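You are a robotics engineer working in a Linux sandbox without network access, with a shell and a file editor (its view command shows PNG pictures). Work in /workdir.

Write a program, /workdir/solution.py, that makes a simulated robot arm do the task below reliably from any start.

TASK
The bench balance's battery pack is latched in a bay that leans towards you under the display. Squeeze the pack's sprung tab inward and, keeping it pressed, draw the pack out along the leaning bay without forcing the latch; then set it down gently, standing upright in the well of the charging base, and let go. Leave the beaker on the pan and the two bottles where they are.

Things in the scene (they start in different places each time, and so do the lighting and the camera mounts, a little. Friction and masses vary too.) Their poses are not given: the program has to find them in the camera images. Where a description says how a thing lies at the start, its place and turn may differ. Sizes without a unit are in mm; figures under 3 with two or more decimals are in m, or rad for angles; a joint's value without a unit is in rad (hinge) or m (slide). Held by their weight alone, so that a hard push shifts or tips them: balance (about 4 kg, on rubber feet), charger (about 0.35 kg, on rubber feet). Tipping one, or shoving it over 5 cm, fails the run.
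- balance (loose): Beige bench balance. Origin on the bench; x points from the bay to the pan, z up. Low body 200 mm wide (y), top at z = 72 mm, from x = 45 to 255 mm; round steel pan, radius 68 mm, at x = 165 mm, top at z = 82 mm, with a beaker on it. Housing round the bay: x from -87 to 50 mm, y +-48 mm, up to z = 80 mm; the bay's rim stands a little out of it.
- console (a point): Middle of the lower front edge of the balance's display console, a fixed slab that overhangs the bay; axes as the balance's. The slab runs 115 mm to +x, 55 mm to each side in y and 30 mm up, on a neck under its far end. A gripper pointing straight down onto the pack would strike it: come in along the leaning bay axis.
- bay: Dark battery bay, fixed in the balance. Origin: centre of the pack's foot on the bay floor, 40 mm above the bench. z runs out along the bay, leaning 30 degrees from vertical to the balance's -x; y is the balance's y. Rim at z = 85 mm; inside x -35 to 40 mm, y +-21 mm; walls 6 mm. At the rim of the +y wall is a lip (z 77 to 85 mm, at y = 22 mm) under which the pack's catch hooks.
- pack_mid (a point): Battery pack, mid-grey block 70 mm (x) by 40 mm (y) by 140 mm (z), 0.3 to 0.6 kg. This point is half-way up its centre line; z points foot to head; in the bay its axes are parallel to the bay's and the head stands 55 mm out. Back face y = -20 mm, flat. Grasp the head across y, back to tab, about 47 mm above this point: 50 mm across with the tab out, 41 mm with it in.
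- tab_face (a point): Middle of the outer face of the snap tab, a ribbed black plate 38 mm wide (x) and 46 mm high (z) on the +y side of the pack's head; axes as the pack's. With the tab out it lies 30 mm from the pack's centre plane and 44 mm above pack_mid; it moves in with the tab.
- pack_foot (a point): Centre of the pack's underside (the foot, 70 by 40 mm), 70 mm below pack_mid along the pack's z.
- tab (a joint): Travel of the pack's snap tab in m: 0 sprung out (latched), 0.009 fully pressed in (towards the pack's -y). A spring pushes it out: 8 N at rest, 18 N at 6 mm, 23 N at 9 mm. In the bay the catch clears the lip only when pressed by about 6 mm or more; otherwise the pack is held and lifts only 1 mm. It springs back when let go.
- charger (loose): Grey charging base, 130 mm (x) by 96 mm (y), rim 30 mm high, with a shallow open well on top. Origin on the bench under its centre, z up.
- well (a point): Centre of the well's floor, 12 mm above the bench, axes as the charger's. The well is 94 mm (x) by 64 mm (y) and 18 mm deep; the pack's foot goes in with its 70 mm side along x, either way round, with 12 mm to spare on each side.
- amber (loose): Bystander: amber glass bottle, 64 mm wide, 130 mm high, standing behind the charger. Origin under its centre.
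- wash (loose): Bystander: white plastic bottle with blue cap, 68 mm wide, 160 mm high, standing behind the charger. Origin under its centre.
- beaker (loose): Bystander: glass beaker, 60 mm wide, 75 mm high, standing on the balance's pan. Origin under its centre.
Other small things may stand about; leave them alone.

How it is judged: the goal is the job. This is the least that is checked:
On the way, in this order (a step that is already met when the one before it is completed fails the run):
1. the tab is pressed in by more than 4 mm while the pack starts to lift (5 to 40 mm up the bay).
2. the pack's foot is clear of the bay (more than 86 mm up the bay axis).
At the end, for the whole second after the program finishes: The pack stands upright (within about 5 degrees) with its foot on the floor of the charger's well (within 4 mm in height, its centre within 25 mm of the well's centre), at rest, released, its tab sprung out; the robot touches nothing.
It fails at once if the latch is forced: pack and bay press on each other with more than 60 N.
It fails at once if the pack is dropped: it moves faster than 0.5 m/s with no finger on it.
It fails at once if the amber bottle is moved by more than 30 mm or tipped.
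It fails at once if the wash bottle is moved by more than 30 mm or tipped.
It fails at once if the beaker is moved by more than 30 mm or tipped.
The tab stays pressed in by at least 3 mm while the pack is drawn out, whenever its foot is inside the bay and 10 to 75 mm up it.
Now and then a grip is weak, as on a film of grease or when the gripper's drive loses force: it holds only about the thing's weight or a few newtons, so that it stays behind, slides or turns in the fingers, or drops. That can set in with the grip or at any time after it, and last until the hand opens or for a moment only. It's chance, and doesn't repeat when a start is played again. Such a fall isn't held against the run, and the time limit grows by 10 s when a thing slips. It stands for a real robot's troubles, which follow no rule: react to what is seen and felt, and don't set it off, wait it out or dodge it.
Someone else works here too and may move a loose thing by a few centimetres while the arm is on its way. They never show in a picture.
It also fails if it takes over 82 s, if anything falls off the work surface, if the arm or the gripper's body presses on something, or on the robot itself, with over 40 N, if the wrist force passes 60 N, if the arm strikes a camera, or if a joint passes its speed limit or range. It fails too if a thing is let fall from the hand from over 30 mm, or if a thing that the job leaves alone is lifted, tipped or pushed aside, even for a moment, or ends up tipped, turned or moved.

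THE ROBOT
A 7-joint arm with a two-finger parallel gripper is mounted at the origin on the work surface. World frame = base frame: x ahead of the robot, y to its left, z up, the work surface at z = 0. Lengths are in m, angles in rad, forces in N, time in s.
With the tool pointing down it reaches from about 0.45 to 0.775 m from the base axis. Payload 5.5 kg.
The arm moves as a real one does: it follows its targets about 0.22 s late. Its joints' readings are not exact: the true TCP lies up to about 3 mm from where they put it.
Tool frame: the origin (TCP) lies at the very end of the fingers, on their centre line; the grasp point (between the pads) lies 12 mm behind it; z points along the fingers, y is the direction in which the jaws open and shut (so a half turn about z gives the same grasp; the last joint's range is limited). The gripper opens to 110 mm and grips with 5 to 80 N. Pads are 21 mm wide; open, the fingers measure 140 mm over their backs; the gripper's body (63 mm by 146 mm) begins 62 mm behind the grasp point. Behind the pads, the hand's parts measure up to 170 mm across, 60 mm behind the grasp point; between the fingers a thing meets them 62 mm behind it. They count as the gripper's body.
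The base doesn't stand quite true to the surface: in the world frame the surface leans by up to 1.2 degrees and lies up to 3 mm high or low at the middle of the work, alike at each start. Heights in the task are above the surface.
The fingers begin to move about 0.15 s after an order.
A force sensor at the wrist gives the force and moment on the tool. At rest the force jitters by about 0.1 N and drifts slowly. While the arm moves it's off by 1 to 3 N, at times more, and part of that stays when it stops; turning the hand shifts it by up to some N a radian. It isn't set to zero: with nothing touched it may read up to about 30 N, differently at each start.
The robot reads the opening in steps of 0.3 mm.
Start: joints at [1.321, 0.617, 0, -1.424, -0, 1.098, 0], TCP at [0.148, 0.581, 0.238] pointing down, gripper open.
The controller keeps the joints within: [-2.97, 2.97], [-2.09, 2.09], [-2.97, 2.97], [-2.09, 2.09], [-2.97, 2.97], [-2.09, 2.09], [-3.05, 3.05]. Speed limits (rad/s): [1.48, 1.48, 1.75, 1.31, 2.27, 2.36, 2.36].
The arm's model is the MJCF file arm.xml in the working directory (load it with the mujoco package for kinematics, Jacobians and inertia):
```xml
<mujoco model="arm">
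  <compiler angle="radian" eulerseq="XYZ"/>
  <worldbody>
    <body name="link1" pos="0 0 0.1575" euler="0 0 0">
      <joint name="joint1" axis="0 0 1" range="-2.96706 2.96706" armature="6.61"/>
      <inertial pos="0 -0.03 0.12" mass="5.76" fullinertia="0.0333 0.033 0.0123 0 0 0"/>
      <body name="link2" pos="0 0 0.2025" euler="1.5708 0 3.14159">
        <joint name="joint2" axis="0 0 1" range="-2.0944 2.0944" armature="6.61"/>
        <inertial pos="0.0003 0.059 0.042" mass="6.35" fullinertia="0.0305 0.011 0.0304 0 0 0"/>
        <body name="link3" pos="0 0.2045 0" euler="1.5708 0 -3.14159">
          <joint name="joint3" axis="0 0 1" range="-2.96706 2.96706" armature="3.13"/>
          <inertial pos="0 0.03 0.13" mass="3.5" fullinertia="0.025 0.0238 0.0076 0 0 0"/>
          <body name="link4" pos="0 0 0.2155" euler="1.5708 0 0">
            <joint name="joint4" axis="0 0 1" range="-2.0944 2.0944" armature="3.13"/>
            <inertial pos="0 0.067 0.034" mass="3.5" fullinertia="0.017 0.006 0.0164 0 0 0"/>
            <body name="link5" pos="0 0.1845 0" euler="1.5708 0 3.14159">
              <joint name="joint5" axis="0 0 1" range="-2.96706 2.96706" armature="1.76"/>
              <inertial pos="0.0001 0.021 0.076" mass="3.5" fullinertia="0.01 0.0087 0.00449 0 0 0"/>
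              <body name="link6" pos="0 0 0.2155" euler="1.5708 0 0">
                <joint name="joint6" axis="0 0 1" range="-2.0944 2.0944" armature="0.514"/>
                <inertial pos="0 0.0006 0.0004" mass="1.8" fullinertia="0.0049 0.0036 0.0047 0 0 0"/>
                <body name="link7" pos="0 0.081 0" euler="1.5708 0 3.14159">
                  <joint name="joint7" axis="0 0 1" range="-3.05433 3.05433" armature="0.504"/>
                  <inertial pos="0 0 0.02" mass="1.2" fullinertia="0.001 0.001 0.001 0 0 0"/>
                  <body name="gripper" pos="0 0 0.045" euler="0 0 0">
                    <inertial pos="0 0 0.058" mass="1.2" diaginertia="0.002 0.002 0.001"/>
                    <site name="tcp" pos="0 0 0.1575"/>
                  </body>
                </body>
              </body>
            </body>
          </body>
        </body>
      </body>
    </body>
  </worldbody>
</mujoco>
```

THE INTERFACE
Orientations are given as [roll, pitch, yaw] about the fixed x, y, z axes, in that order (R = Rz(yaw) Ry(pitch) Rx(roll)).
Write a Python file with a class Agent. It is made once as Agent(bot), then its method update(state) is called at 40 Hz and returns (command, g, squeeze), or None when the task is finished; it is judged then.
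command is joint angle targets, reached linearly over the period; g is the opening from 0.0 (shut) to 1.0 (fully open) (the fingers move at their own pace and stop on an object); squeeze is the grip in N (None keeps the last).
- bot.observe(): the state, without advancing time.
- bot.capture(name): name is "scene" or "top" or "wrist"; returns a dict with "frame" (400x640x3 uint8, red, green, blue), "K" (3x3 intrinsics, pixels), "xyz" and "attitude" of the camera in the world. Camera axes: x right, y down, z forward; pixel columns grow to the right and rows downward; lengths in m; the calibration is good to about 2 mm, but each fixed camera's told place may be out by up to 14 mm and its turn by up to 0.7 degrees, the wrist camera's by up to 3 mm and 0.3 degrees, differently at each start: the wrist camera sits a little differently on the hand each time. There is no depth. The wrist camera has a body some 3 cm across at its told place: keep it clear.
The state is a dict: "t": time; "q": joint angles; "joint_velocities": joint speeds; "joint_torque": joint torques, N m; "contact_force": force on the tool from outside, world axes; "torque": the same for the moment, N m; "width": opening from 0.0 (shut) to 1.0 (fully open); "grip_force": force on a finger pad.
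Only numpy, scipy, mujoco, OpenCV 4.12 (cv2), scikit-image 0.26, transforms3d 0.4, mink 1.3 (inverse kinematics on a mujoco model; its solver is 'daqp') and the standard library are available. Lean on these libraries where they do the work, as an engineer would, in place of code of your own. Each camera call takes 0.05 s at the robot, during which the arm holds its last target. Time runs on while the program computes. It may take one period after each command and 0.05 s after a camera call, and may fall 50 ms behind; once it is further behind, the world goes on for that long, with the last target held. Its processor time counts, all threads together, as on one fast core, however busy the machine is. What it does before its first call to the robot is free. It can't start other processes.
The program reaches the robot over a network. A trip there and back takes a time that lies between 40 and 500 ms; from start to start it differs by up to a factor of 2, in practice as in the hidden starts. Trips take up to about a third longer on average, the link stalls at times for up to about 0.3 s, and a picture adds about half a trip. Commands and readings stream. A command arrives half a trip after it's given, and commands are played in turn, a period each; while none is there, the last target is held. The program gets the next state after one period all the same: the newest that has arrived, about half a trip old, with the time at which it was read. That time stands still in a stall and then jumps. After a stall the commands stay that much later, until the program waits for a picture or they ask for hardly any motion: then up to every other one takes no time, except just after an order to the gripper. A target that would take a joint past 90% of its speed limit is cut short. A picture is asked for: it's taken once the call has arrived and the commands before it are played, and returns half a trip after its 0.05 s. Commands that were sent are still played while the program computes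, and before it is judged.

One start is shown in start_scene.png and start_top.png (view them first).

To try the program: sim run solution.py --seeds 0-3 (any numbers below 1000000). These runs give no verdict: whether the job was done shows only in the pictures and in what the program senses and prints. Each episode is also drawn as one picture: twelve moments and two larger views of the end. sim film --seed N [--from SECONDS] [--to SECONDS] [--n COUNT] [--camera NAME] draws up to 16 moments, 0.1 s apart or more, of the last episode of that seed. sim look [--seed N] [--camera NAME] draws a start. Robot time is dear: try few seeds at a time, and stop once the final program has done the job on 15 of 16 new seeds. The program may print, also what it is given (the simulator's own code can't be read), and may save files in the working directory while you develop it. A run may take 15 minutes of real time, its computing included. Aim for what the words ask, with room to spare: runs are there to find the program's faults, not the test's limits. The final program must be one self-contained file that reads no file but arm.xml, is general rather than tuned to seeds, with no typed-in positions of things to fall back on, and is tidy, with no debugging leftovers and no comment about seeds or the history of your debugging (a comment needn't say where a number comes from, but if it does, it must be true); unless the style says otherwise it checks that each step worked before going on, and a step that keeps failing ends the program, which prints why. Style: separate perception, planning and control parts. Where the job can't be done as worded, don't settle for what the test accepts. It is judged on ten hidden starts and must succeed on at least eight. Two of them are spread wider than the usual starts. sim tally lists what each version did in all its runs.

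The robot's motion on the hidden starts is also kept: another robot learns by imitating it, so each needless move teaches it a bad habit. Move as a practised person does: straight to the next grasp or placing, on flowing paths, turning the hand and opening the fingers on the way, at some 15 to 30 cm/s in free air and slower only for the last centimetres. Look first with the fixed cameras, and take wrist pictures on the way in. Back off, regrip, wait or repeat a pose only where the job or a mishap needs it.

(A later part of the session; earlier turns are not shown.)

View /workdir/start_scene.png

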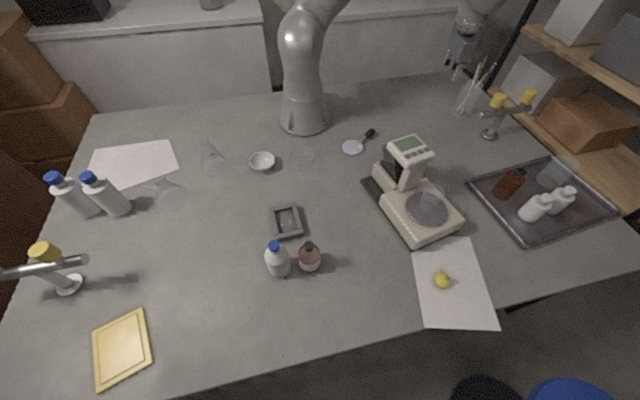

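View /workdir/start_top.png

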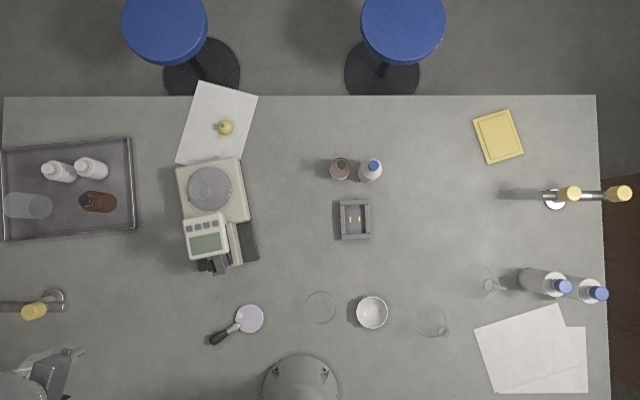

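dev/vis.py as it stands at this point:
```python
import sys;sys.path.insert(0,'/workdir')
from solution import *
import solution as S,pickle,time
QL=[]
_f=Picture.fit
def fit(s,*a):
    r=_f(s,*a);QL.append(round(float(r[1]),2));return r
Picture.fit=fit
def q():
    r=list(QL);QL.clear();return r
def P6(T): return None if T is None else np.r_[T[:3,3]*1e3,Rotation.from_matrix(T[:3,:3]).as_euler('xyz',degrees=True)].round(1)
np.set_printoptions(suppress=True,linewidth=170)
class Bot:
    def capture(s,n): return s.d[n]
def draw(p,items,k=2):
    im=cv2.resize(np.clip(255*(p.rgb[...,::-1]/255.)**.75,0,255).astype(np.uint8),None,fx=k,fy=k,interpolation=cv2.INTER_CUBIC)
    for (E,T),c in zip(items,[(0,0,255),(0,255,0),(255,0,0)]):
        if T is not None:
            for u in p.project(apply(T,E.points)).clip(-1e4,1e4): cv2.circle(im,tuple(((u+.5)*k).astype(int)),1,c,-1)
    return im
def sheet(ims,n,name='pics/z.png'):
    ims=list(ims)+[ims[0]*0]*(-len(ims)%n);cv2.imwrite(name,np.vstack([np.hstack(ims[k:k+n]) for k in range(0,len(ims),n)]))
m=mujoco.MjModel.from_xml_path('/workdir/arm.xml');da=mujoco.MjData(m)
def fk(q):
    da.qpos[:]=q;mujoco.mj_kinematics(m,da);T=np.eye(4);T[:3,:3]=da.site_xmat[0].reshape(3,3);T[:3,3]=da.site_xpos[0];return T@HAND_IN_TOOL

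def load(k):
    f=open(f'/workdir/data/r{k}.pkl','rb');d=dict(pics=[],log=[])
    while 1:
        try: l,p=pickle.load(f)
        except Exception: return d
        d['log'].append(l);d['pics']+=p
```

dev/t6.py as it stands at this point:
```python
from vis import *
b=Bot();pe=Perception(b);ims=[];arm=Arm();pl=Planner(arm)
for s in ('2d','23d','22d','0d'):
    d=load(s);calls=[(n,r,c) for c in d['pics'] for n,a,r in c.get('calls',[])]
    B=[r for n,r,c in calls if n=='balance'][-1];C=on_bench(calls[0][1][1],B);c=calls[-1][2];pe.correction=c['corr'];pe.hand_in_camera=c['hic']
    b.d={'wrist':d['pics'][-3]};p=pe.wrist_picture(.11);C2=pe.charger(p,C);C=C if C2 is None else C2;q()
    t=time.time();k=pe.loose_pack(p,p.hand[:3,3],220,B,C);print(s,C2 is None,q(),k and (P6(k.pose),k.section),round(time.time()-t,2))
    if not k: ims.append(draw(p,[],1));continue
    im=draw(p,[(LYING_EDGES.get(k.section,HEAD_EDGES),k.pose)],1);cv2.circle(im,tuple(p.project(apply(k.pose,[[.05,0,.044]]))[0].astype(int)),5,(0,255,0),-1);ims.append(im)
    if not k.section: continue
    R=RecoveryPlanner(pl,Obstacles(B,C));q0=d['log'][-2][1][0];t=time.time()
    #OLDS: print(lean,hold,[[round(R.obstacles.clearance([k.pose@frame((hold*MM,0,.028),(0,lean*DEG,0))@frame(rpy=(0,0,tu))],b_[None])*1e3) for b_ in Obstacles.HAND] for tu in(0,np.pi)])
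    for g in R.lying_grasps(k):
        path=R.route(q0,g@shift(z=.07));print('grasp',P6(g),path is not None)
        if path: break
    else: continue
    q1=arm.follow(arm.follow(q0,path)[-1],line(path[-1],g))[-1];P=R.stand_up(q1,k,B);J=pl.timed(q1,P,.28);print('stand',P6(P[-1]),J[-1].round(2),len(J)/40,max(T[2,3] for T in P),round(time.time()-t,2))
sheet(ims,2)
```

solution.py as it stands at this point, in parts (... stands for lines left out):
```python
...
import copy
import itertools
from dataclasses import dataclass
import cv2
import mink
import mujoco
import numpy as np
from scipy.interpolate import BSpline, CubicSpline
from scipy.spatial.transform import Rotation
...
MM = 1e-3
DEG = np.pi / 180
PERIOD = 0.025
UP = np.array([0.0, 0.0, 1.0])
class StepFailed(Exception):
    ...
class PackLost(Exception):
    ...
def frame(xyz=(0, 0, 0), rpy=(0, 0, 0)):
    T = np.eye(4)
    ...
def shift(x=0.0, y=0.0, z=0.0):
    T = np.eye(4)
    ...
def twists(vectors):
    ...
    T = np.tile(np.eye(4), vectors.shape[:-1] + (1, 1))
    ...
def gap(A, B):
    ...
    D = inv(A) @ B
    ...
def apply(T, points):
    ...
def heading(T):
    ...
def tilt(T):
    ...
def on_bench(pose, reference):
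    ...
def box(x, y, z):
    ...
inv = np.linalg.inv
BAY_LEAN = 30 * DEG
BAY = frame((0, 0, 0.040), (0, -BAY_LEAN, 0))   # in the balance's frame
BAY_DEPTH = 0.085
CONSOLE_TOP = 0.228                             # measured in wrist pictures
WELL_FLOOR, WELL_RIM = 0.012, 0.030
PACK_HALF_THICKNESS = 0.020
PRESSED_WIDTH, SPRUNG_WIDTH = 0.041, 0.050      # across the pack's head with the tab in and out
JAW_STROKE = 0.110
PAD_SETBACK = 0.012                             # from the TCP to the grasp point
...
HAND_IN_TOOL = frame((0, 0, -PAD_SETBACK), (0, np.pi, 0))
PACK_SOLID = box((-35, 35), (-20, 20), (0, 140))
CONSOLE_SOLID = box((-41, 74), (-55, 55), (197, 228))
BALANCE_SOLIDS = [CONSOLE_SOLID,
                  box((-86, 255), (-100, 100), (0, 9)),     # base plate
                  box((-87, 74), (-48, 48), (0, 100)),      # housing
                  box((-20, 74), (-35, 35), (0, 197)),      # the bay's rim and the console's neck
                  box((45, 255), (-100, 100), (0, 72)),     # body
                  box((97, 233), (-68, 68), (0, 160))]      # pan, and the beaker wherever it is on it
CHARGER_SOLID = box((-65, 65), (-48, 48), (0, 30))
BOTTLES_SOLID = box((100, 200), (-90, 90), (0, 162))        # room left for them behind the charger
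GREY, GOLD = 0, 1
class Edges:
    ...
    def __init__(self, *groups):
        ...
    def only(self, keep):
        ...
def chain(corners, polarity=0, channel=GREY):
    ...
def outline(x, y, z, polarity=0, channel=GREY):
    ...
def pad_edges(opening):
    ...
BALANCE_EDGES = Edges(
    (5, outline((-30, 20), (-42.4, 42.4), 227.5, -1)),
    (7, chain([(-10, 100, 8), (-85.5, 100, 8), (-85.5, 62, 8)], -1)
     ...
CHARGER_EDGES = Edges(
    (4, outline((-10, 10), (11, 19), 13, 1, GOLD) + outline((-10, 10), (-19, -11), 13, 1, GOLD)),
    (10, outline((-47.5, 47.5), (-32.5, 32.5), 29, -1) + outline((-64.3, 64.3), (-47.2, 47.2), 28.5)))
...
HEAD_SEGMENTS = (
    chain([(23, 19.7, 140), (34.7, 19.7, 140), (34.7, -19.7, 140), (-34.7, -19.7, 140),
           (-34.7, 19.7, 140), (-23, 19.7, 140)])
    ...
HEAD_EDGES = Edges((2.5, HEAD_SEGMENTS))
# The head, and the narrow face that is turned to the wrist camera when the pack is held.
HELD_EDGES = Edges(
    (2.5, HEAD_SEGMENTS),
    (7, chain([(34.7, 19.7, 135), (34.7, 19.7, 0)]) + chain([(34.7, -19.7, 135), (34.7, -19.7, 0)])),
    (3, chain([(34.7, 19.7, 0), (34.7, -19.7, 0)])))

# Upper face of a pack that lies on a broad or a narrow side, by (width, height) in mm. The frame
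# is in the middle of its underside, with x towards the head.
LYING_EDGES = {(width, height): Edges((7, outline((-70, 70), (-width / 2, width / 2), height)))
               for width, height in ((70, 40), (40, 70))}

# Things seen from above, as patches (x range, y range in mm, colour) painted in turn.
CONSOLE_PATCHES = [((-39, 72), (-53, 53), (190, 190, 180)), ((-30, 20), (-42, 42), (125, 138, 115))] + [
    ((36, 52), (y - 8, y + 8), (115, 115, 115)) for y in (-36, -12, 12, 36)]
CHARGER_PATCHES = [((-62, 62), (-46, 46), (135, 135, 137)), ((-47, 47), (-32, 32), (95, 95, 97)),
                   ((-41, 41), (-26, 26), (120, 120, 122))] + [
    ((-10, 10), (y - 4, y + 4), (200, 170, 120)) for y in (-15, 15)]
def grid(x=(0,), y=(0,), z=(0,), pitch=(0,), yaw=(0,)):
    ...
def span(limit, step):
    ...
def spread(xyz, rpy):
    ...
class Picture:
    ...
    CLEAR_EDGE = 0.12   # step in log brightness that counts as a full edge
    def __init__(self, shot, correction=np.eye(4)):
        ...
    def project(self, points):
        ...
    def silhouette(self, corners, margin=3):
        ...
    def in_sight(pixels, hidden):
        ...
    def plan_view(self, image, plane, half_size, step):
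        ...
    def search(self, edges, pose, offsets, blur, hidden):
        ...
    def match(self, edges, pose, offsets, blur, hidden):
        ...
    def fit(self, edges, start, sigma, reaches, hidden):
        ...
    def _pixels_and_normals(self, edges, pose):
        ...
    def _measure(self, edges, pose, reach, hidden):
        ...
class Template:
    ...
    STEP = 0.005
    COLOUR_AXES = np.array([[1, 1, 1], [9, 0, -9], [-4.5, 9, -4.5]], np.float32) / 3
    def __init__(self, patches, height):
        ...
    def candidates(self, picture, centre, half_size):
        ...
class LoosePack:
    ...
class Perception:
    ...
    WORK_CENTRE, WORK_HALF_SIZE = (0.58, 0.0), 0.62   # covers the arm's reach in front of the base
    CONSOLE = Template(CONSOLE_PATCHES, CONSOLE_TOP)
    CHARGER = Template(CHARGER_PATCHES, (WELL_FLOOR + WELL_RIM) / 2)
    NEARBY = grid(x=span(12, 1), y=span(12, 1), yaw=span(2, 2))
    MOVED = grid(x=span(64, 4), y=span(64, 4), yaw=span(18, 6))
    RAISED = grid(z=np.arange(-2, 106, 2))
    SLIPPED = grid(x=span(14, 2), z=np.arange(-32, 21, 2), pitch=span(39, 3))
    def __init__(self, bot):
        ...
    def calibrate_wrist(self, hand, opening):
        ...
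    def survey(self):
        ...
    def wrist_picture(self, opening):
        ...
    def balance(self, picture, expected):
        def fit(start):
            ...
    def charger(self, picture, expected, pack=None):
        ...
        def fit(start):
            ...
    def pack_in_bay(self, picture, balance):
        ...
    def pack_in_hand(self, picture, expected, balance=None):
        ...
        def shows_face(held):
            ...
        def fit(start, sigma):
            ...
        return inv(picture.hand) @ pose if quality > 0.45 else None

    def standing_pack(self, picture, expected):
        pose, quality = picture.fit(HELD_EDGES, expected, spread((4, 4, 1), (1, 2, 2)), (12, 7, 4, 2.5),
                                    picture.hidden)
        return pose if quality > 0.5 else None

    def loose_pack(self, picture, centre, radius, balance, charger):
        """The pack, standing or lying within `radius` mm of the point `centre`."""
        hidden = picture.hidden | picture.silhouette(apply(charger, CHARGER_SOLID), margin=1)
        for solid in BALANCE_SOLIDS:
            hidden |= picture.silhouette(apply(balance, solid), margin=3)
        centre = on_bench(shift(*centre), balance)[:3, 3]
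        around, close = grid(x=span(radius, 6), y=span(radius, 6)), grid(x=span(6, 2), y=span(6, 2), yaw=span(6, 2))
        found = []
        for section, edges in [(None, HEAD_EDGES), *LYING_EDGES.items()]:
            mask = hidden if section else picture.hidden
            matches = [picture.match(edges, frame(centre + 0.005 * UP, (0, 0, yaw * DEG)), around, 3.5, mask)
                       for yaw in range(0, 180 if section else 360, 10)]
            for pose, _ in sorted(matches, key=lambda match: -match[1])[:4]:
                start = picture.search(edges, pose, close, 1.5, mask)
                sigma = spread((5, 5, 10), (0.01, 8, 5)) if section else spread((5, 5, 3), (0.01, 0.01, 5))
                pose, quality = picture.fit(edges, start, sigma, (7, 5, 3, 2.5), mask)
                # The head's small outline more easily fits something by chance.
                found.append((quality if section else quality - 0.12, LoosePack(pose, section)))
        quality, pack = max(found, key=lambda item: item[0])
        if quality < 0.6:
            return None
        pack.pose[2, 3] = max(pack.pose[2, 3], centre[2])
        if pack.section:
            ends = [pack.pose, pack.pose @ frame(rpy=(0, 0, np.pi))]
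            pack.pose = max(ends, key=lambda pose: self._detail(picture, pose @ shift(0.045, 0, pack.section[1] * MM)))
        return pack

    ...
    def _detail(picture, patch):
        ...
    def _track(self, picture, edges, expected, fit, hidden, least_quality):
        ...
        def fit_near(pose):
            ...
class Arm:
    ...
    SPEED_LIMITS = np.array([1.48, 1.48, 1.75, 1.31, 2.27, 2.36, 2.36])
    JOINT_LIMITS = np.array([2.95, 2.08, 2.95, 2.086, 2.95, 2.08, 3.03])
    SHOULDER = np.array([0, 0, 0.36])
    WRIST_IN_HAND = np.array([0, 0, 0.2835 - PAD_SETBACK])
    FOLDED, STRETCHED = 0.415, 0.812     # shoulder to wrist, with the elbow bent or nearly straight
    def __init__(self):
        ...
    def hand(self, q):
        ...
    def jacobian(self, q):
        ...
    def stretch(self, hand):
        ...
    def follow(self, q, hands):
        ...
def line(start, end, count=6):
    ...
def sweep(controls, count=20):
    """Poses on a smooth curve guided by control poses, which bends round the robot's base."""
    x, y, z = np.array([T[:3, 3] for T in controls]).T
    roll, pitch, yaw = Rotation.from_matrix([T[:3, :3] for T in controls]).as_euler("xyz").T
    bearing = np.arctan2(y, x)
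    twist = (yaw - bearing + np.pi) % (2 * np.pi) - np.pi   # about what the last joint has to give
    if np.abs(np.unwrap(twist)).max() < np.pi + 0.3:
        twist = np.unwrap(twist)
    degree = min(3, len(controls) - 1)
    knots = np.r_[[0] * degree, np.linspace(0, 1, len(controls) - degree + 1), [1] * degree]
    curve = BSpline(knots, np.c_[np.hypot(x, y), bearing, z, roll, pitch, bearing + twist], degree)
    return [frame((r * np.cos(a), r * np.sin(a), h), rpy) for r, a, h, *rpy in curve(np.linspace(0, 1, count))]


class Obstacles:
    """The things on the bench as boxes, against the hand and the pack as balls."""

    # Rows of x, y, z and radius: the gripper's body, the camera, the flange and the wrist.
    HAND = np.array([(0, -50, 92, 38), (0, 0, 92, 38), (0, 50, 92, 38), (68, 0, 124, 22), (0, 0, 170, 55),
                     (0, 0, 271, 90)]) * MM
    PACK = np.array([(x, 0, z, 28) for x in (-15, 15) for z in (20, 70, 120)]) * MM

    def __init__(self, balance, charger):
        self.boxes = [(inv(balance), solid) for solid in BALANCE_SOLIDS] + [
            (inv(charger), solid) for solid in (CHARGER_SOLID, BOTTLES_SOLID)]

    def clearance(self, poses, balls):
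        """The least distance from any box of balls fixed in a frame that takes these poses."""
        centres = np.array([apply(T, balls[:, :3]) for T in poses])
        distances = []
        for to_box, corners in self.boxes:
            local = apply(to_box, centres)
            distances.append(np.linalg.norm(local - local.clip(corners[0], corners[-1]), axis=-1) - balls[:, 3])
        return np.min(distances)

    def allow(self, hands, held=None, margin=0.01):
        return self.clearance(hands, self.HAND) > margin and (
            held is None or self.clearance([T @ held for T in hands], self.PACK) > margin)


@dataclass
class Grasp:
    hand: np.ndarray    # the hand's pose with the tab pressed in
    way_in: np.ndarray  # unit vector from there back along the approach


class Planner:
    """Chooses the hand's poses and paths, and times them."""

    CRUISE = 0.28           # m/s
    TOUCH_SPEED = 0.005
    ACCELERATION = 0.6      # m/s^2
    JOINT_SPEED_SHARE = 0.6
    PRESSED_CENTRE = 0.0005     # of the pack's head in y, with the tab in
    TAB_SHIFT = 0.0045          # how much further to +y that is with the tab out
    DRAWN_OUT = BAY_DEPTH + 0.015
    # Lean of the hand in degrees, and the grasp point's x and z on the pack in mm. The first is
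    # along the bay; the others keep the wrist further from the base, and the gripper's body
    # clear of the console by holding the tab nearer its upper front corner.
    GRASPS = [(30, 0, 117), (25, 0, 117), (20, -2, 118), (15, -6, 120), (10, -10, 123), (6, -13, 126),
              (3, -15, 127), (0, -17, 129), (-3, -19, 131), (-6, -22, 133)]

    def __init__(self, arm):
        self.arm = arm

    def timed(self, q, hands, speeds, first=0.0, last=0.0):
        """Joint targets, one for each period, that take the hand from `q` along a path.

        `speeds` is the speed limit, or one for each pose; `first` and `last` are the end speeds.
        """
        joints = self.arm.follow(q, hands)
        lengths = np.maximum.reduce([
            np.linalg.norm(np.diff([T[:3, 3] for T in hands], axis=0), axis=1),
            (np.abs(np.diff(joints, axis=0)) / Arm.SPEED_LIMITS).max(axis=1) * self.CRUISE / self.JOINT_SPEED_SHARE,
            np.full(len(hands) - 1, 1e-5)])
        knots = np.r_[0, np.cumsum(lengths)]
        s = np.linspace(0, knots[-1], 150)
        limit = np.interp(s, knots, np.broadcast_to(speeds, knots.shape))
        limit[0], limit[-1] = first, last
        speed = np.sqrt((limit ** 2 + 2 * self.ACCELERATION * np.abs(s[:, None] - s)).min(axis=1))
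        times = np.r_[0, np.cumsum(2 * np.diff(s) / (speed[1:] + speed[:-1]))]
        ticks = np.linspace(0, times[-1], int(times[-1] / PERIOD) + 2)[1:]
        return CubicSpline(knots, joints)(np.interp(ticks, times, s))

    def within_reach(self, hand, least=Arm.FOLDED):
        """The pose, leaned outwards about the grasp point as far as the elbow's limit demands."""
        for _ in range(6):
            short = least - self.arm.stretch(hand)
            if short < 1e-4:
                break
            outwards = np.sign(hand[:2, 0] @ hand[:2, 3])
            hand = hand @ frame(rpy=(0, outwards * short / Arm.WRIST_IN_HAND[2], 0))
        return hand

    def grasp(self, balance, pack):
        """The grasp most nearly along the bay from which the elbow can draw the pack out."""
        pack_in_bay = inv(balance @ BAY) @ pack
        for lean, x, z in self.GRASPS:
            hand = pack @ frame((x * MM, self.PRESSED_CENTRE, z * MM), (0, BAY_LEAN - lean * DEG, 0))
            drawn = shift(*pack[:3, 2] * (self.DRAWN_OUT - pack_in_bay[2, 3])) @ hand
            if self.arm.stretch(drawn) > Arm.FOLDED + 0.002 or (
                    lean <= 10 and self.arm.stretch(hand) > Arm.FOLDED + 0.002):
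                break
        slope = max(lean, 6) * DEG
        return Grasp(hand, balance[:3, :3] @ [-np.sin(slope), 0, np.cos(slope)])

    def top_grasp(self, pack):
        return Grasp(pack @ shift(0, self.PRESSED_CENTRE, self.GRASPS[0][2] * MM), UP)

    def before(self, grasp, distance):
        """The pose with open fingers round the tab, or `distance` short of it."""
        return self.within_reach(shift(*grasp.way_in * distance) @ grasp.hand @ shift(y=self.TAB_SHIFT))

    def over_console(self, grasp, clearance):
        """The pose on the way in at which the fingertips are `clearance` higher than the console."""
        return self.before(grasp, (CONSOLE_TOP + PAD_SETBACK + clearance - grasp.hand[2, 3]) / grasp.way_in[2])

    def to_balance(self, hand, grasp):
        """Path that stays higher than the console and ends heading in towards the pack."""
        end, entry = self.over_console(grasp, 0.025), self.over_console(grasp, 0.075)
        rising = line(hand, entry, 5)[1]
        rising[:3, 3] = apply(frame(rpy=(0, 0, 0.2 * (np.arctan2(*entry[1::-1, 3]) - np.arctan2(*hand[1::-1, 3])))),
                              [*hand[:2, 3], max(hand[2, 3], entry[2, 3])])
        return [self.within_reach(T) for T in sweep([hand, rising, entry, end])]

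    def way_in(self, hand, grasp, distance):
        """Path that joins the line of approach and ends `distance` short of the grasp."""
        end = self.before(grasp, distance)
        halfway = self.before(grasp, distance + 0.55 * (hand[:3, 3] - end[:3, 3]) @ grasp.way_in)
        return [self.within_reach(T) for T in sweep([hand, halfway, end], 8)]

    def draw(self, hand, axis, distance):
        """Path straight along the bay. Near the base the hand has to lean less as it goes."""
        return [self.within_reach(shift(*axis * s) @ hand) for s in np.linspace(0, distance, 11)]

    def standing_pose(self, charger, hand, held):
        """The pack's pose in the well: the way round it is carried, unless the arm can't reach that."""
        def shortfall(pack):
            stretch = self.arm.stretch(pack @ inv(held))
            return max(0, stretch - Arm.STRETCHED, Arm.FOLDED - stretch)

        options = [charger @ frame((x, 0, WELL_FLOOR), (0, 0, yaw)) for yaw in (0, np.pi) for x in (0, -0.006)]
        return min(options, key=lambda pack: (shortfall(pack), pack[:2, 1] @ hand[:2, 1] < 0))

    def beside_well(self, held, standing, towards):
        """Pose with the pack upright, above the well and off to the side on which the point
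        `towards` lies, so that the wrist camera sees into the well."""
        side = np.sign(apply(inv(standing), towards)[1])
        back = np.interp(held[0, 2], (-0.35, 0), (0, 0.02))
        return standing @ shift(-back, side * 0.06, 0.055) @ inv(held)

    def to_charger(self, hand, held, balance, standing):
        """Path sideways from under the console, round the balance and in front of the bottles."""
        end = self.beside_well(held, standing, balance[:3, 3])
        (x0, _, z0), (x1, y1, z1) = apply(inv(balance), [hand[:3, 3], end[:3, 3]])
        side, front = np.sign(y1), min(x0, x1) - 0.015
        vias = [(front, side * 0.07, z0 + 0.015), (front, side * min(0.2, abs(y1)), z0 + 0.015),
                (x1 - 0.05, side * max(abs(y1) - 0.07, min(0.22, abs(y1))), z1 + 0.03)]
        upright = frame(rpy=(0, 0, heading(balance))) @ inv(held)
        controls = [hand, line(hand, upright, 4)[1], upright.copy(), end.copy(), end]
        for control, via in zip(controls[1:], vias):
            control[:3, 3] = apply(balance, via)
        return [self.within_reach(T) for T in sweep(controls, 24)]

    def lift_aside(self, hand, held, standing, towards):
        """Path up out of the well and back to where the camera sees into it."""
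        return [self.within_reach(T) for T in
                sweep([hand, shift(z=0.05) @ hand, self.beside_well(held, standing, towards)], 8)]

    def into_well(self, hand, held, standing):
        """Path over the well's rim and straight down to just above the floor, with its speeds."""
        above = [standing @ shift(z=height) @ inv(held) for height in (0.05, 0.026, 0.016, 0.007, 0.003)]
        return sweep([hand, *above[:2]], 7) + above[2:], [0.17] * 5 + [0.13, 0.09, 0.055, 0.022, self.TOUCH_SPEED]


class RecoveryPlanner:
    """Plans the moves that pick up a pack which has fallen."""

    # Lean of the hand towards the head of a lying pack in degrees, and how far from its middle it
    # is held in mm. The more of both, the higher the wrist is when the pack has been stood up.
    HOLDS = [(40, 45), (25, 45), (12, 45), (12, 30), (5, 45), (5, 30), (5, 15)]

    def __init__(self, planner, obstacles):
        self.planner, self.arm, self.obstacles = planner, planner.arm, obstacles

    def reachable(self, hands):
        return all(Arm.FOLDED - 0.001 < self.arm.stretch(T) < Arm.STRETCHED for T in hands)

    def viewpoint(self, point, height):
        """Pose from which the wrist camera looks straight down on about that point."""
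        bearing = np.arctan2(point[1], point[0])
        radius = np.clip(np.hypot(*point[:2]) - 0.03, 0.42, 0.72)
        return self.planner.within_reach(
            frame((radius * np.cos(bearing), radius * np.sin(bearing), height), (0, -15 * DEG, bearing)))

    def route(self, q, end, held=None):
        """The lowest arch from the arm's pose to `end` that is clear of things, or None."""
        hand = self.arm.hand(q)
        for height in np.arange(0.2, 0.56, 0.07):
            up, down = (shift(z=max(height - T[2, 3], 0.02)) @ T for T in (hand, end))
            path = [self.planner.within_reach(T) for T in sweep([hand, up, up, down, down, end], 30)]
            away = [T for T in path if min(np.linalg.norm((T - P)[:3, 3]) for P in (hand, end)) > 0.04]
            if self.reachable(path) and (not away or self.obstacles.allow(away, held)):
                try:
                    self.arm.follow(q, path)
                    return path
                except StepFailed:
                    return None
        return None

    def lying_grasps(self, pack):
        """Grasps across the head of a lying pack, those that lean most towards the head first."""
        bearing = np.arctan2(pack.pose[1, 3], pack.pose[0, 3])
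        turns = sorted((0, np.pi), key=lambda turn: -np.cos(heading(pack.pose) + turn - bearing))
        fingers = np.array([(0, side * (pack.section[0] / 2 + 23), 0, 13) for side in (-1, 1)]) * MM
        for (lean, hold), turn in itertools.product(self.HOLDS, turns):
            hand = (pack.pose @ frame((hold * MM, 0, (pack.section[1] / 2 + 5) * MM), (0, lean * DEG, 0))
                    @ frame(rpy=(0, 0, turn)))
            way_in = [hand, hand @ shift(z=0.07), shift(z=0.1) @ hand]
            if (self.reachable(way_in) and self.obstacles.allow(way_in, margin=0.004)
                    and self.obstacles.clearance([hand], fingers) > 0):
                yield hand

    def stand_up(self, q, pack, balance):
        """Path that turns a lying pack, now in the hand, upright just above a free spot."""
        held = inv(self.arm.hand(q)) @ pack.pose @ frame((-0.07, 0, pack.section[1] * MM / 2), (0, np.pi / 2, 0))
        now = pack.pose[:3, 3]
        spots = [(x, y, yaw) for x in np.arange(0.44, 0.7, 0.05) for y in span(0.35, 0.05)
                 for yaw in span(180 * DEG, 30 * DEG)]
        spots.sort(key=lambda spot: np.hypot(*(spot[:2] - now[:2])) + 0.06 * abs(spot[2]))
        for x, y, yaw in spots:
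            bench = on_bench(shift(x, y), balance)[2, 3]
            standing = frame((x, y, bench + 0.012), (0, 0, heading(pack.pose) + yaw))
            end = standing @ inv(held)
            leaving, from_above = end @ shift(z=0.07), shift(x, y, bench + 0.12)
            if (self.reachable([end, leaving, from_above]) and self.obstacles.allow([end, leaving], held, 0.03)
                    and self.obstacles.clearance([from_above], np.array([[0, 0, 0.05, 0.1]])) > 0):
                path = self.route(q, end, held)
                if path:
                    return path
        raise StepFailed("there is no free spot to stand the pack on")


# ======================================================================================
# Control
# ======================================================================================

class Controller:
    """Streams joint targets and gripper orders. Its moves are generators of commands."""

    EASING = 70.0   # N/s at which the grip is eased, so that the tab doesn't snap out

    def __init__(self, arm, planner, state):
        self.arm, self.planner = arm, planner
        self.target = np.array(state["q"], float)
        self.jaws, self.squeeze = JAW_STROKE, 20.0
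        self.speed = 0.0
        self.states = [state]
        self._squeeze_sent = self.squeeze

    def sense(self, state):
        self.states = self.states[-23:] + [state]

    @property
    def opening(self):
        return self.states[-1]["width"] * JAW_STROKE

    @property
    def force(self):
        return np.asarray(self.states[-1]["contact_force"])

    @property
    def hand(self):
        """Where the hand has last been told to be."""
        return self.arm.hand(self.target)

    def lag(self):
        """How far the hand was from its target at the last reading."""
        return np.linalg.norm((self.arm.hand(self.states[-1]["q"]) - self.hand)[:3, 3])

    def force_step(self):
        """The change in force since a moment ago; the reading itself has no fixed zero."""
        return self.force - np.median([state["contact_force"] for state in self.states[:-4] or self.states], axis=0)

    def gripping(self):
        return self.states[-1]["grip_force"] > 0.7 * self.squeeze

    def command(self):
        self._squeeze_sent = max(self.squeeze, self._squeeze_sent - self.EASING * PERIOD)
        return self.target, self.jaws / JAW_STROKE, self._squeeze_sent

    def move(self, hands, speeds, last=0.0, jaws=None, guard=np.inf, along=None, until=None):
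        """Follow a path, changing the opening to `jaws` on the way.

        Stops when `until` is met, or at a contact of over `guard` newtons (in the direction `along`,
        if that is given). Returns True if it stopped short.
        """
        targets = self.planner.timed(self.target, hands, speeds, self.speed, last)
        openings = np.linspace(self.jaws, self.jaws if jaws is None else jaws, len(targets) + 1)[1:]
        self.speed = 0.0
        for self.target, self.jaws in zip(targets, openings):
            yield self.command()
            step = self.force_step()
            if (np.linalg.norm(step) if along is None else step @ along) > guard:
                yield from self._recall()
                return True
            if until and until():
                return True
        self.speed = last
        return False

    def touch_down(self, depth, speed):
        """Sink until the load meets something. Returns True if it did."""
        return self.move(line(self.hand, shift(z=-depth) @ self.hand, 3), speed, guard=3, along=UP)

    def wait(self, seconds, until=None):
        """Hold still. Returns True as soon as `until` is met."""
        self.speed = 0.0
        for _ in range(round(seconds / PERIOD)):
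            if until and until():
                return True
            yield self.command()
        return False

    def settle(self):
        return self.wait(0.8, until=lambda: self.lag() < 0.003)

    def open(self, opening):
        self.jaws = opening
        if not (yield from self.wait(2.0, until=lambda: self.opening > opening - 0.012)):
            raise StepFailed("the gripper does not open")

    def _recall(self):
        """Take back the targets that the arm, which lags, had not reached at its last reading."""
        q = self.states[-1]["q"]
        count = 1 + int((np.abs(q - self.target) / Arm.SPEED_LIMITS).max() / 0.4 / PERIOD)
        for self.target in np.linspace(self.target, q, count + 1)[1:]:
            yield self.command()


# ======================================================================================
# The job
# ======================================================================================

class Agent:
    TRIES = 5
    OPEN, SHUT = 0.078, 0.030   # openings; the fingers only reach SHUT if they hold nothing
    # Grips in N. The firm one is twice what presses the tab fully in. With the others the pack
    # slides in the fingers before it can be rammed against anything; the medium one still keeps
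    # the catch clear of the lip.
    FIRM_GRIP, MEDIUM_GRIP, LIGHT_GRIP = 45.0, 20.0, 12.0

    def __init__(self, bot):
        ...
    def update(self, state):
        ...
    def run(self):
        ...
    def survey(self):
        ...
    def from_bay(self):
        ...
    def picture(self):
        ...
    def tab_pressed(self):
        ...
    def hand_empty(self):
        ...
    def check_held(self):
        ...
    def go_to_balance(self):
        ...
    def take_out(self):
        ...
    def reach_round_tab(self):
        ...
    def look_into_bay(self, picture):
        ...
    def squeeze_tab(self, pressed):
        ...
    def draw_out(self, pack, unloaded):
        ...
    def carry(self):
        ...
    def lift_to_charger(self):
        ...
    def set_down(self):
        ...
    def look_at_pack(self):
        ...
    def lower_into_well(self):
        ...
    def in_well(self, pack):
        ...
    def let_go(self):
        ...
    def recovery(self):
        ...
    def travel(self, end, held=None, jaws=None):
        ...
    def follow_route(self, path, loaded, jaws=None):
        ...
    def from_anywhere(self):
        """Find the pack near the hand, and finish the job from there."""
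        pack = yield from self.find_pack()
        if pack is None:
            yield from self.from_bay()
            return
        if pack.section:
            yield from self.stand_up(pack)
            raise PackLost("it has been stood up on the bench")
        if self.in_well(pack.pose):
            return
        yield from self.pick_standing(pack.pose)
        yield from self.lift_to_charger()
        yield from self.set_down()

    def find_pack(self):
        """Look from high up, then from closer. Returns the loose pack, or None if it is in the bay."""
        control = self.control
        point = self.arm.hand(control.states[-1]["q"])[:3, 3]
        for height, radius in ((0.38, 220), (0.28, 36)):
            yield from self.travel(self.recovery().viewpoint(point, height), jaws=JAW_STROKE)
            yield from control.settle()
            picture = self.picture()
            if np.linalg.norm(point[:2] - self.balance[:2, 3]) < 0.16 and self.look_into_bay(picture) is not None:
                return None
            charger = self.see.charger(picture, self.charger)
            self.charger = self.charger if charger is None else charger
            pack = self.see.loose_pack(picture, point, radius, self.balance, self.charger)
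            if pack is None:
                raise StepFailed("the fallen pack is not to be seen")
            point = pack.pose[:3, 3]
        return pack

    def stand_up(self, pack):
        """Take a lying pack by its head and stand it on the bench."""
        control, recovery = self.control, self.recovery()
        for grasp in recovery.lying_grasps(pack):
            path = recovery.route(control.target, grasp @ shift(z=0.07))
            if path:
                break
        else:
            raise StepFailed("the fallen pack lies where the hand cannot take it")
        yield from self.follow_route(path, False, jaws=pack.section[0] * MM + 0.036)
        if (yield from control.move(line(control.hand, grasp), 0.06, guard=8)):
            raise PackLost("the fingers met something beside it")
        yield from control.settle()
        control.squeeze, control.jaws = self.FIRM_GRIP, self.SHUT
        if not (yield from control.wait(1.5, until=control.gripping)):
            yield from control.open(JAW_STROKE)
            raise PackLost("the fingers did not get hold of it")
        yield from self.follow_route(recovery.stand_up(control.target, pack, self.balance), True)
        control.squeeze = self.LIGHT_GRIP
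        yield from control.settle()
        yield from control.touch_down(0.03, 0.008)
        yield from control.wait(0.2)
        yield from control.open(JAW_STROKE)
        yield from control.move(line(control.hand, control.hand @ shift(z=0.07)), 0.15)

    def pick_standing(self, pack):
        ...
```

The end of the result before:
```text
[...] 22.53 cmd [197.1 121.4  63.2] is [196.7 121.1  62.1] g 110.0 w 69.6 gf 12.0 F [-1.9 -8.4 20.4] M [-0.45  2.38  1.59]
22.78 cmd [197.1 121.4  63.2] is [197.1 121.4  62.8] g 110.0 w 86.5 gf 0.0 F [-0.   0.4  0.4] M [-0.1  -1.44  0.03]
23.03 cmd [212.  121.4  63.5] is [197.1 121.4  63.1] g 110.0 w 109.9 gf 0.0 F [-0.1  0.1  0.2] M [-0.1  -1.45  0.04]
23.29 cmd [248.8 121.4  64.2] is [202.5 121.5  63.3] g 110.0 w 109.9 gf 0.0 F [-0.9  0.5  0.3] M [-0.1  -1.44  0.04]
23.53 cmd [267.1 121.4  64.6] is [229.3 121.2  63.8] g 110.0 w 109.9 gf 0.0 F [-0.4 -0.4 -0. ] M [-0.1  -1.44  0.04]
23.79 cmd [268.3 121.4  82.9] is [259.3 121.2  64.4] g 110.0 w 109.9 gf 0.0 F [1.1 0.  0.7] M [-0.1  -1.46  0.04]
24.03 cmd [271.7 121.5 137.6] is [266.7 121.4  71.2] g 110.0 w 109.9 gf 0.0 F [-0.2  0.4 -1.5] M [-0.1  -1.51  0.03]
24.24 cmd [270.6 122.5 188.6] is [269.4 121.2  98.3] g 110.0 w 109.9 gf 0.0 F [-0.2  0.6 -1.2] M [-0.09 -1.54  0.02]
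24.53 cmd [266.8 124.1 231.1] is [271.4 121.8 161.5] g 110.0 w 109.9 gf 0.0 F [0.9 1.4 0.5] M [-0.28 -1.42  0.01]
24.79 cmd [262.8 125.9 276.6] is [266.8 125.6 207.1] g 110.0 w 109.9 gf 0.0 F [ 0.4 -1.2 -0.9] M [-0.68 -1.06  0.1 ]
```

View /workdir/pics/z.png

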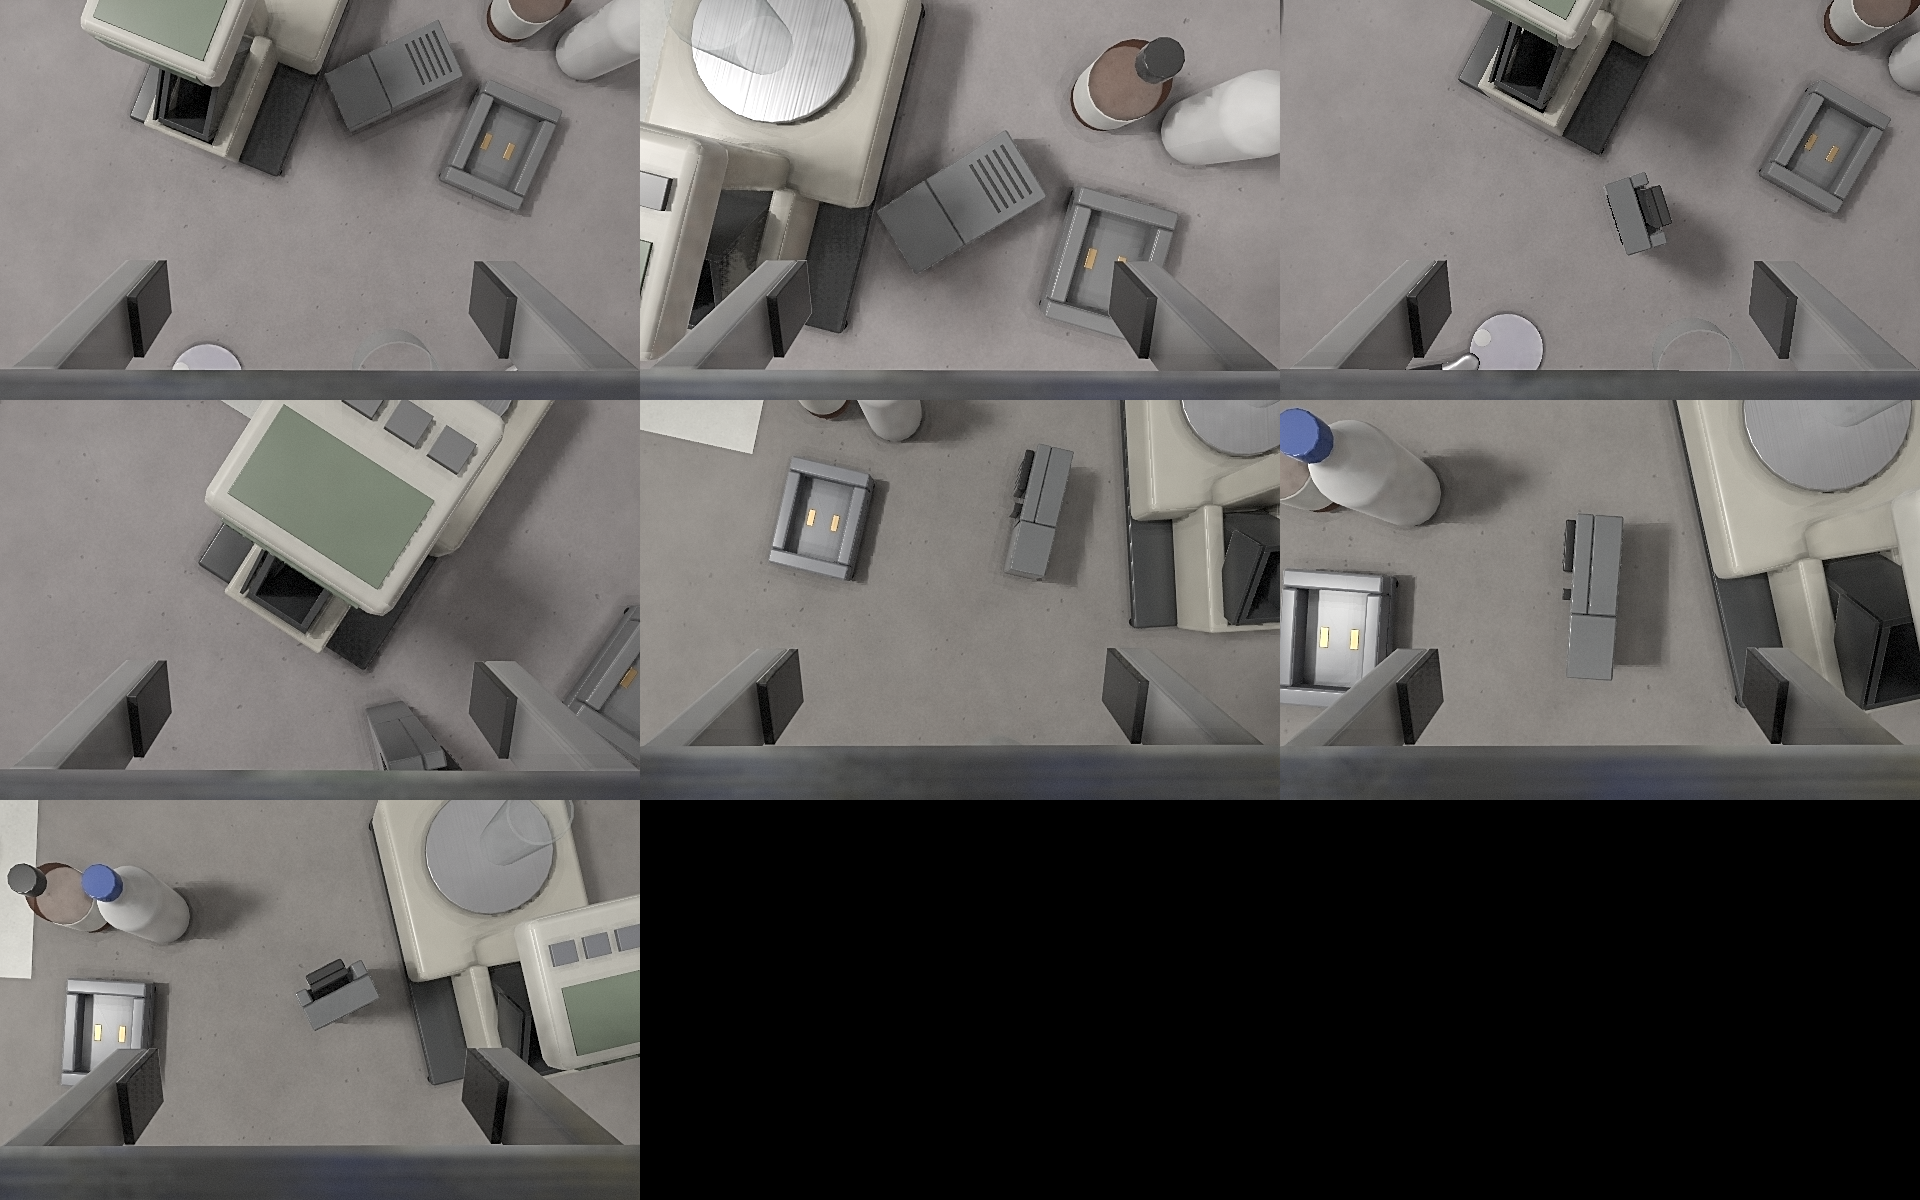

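```bash
cd /workdir; python - <<'E'
s=open('dev/p1.py').read()
s=s.replace('''# Upper face of a pack that lies''','''# The head of a pack that stands free, with its black tab sprung out.
STANDING_EDGES = Edges((4, HEAD_SEGMENTS + chain([(18.5, 21, 138), (18.5, 30, 138), (-18.5, 30, 138), (-18.5, 21, 138)], -1)))
# Upper face of a pack that lies''').replace("STANDING_EDGES = Edges((4, HEAD_SEGMENTS + chain(","STANDING_EDGES = Edges(\n    (4, HEAD_SEGMENTS + chain(")
s=s.replace('''        hidden = picture.hidden | picture.silhouette(apply(charger, CHARGER_SOLID), margin=1)
        for solid''','''        hidden = picture.hidden.copy()
        for solid''').replace("[(None, HEAD_EDGES),","[(None, STANDING_EDGES),").replace("mask = hidden if section else picture.hidden","mask = hidden | picture.silhouette(apply(charger, CHARGER_SOLID), margin=1) if section else hidden")
s=s.replace("around, 3.5, mask)","around, 3, mask)").replace("spread((5, 5, 3), (0.01, 0.01, 5))","spread((5, 5, 6), (0.01, 0.01, 5))")
open('dev/p1.py','w').write(s)
s=open('dev/p3.py').read()
s=s.replace('''        pack = yield from self.find_pack()
''','''        point = self.arm.hand(self.control.states[-1]["q"])[:3, 3]
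        pack = yield from self.find_pack(point, self.WIDE_LOOK, self.CLOSE_LOOK)
''').replace('''            yield from self.stand_up(pack)
            raise PackLost("it has been stood up on the bench")
''','''            point = yield from self.stand_up(pack)
            pack = yield from self.find_pack(point, self.CLOSE_LOOK)
            if pack is None or pack.section:
                raise PackLost("it did not stay standing")
''').replace('''    def find_pack(self):
        """Look from high up, then from closer. Returns the loose pack, or None if it is in the bay."""
        control = self.control
        point = self.arm.hand(control.states[-1]["q"])[:3, 3]
        for height, radius in ((0.38, 220), (0.28, 36)):''','''    def find_pack(self, point, *looks):
        """Look for the pack round a point. Returns the loose pack, or None if it is in the bay."""
        control = self.control
        for height, radius in looks:''')
s=s.replace('''                raise StepFailed("the fallen pack is not to be seen")''','''                raise PackLost("it is not seen on the bench")''')
s=s.replace('''stand it on the bench."""''','''stand it on the bench. Returns where."""''').replace('''        yield from control.wait(0.2)
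        yield from control.open(JAW_STROKE)
        yield from control.move(line(control.hand, control.hand @ shift(z=0.07)), 0.15)
''','''        spot = control.hand[:3, 3]
        yield from control.wait(0.2)
        yield from control.open(JAW_STROKE)
        yield from control.move(line(control.hand, control.hand @ shift(z=0.07)), 0.15)
        return spot
''')
s=s.replace("    FIRM_GRIP, MEDIUM_GRIP, LIGHT_GRIP = 45.0, 20.0, 12.0\n","    FIRM_GRIP, MEDIUM_GRIP, LIGHT_GRIP = 45.0, 20.0, 12.0\n    WIDE_LOOK, CLOSE_LOOK = (0.38, 220), (0.29, 48)     # height of the hand in m, radius searched in mm\n")
open('dev/p3.py','w').write(s)
E
cat dev/p[0-3].py > solution.py
cat > dev/t7.py <<'E'
from vis import *
b=Bot();pe=Perception(b);ims=[]
for s in sys.argv[1:]:
  for c in load(s)['pics']:
    for n,a,r in c.get('calls',[]):
        if n!='loose_pack': continue
        pe.correction=c['corr'];pe.hand_in_camera=c['hic'];b.d={'wrist':c};p=pe.wrist_picture(c['w']*.11)
        k=pe.loose_pack(p,a[0],220,a[1],a[2]);print(s,q(),k and (P6(k.pose),k.section))
        ims.append(draw(p,[(LYING_EDGES.get(k.section,STANDING_EDGES),k.pose)] if k else [],1))
sheet(ims,3)
E
python dev/t7.py 2e 24e; python dev/t6.py | grep False
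```

```text
2e [0.54, 0.41, 0.63, 0.34, 0.9, 0.86, 0.74, 0.43, 0.68, 0.26, 0.59, 0.45] (array([623.5, -22.4,  -3. ,   0. ,   3.2, -58. ]), (70, 40))
2e [0.39, 0.31, 0.36, 0.33, 0.91, 0.91, 0.36, 0.28, 0.36, 0.33, 0.36, 0.55] (array([623.6, -27.3,  -1.4,   0. ,  -1.1, -60.4]), (70, 40))
2e [0.87, 0.83, 0.86, 0.87, 0.25, 0.19, 0.2, 0.29, 0.26, 0.19, 0.37, 0.25] (array([ 437.9,   52.5,    0. ,   -0. ,   -0. , -149.4]), None)
2e [0.69, 0.25, 0.26, 0.18, 0.61, 0.6, 0.4, 0.19, 0.65, 0.75, 0.6, 0.18] (array([574.2, 104.2,   1. ,   0. ,   0. , -15.7]), (40, 70))
24e [0.37, 0.33, 0.42, 0.5, 0.49, 0.41, 0.36, 0.35, 0.95, 0.95, 0.52, 0.26] (array([ 586. , -123.6,   -1.2,    0. ,    2.4,  -16.4]), (40, 70))
24e [0.38, 0.55, 0.33, 0.35, 0.46, 0.43, 0.29, 0.31, 0.62, 0.53, 0.29, 0.3] (array([ 590.6, -166.6,    6.6,   -0. ,    0.9,  -16.3]), (40, 70))
24e [0.83, 0.83, 0.83, 0.41, 0.34, 0.34, 0.25, 0.3, 0.4, 0.33, 0.33, 0.29] (array([ 583.2, -147.5,   -0.3,    0. ,    0. ,  -74.7]), None)
2d False [0.54, 0.57, 0.43, 0.47, 0.66, 0.96, 0.61, 0.49, 0.31, 0.42, 0.38, 0.31] (array([566.8,   0.5,  -0.5,  -0.1,  -4.1,  48.8]), (70, 40)) 0.87
23d False [0.49, 0.52, 0.33, 0.35, 0.96, 0.62, 0.71, 0.97, 0.52, 0.32, 0.6, 0.32] (array([620.3,  14.5,  -2.2,  -0.1,   1.2,  79.7]), (70, 40)) 0.81
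22d False [0.34, 0.43, 0.53, 0.4, 0.36, 0.5, 0.4, 0.52, 0.39, 0.74, 0.39, 0.35] (array([641.5, 167.1,  -0.5,  -0. ,   0.1,  13.9]), (40, 70)) 0.75
0d False [0.43, 0.49, 0.56, 0.63, 0.75, 0.78, 0.23, 0.43, 0.44, 0.35, 0.41, 0.53] (array([632.1,  35.1,   5.9,   0. ,  -6.4, 113.4]), (70, 40)) 0.91
```

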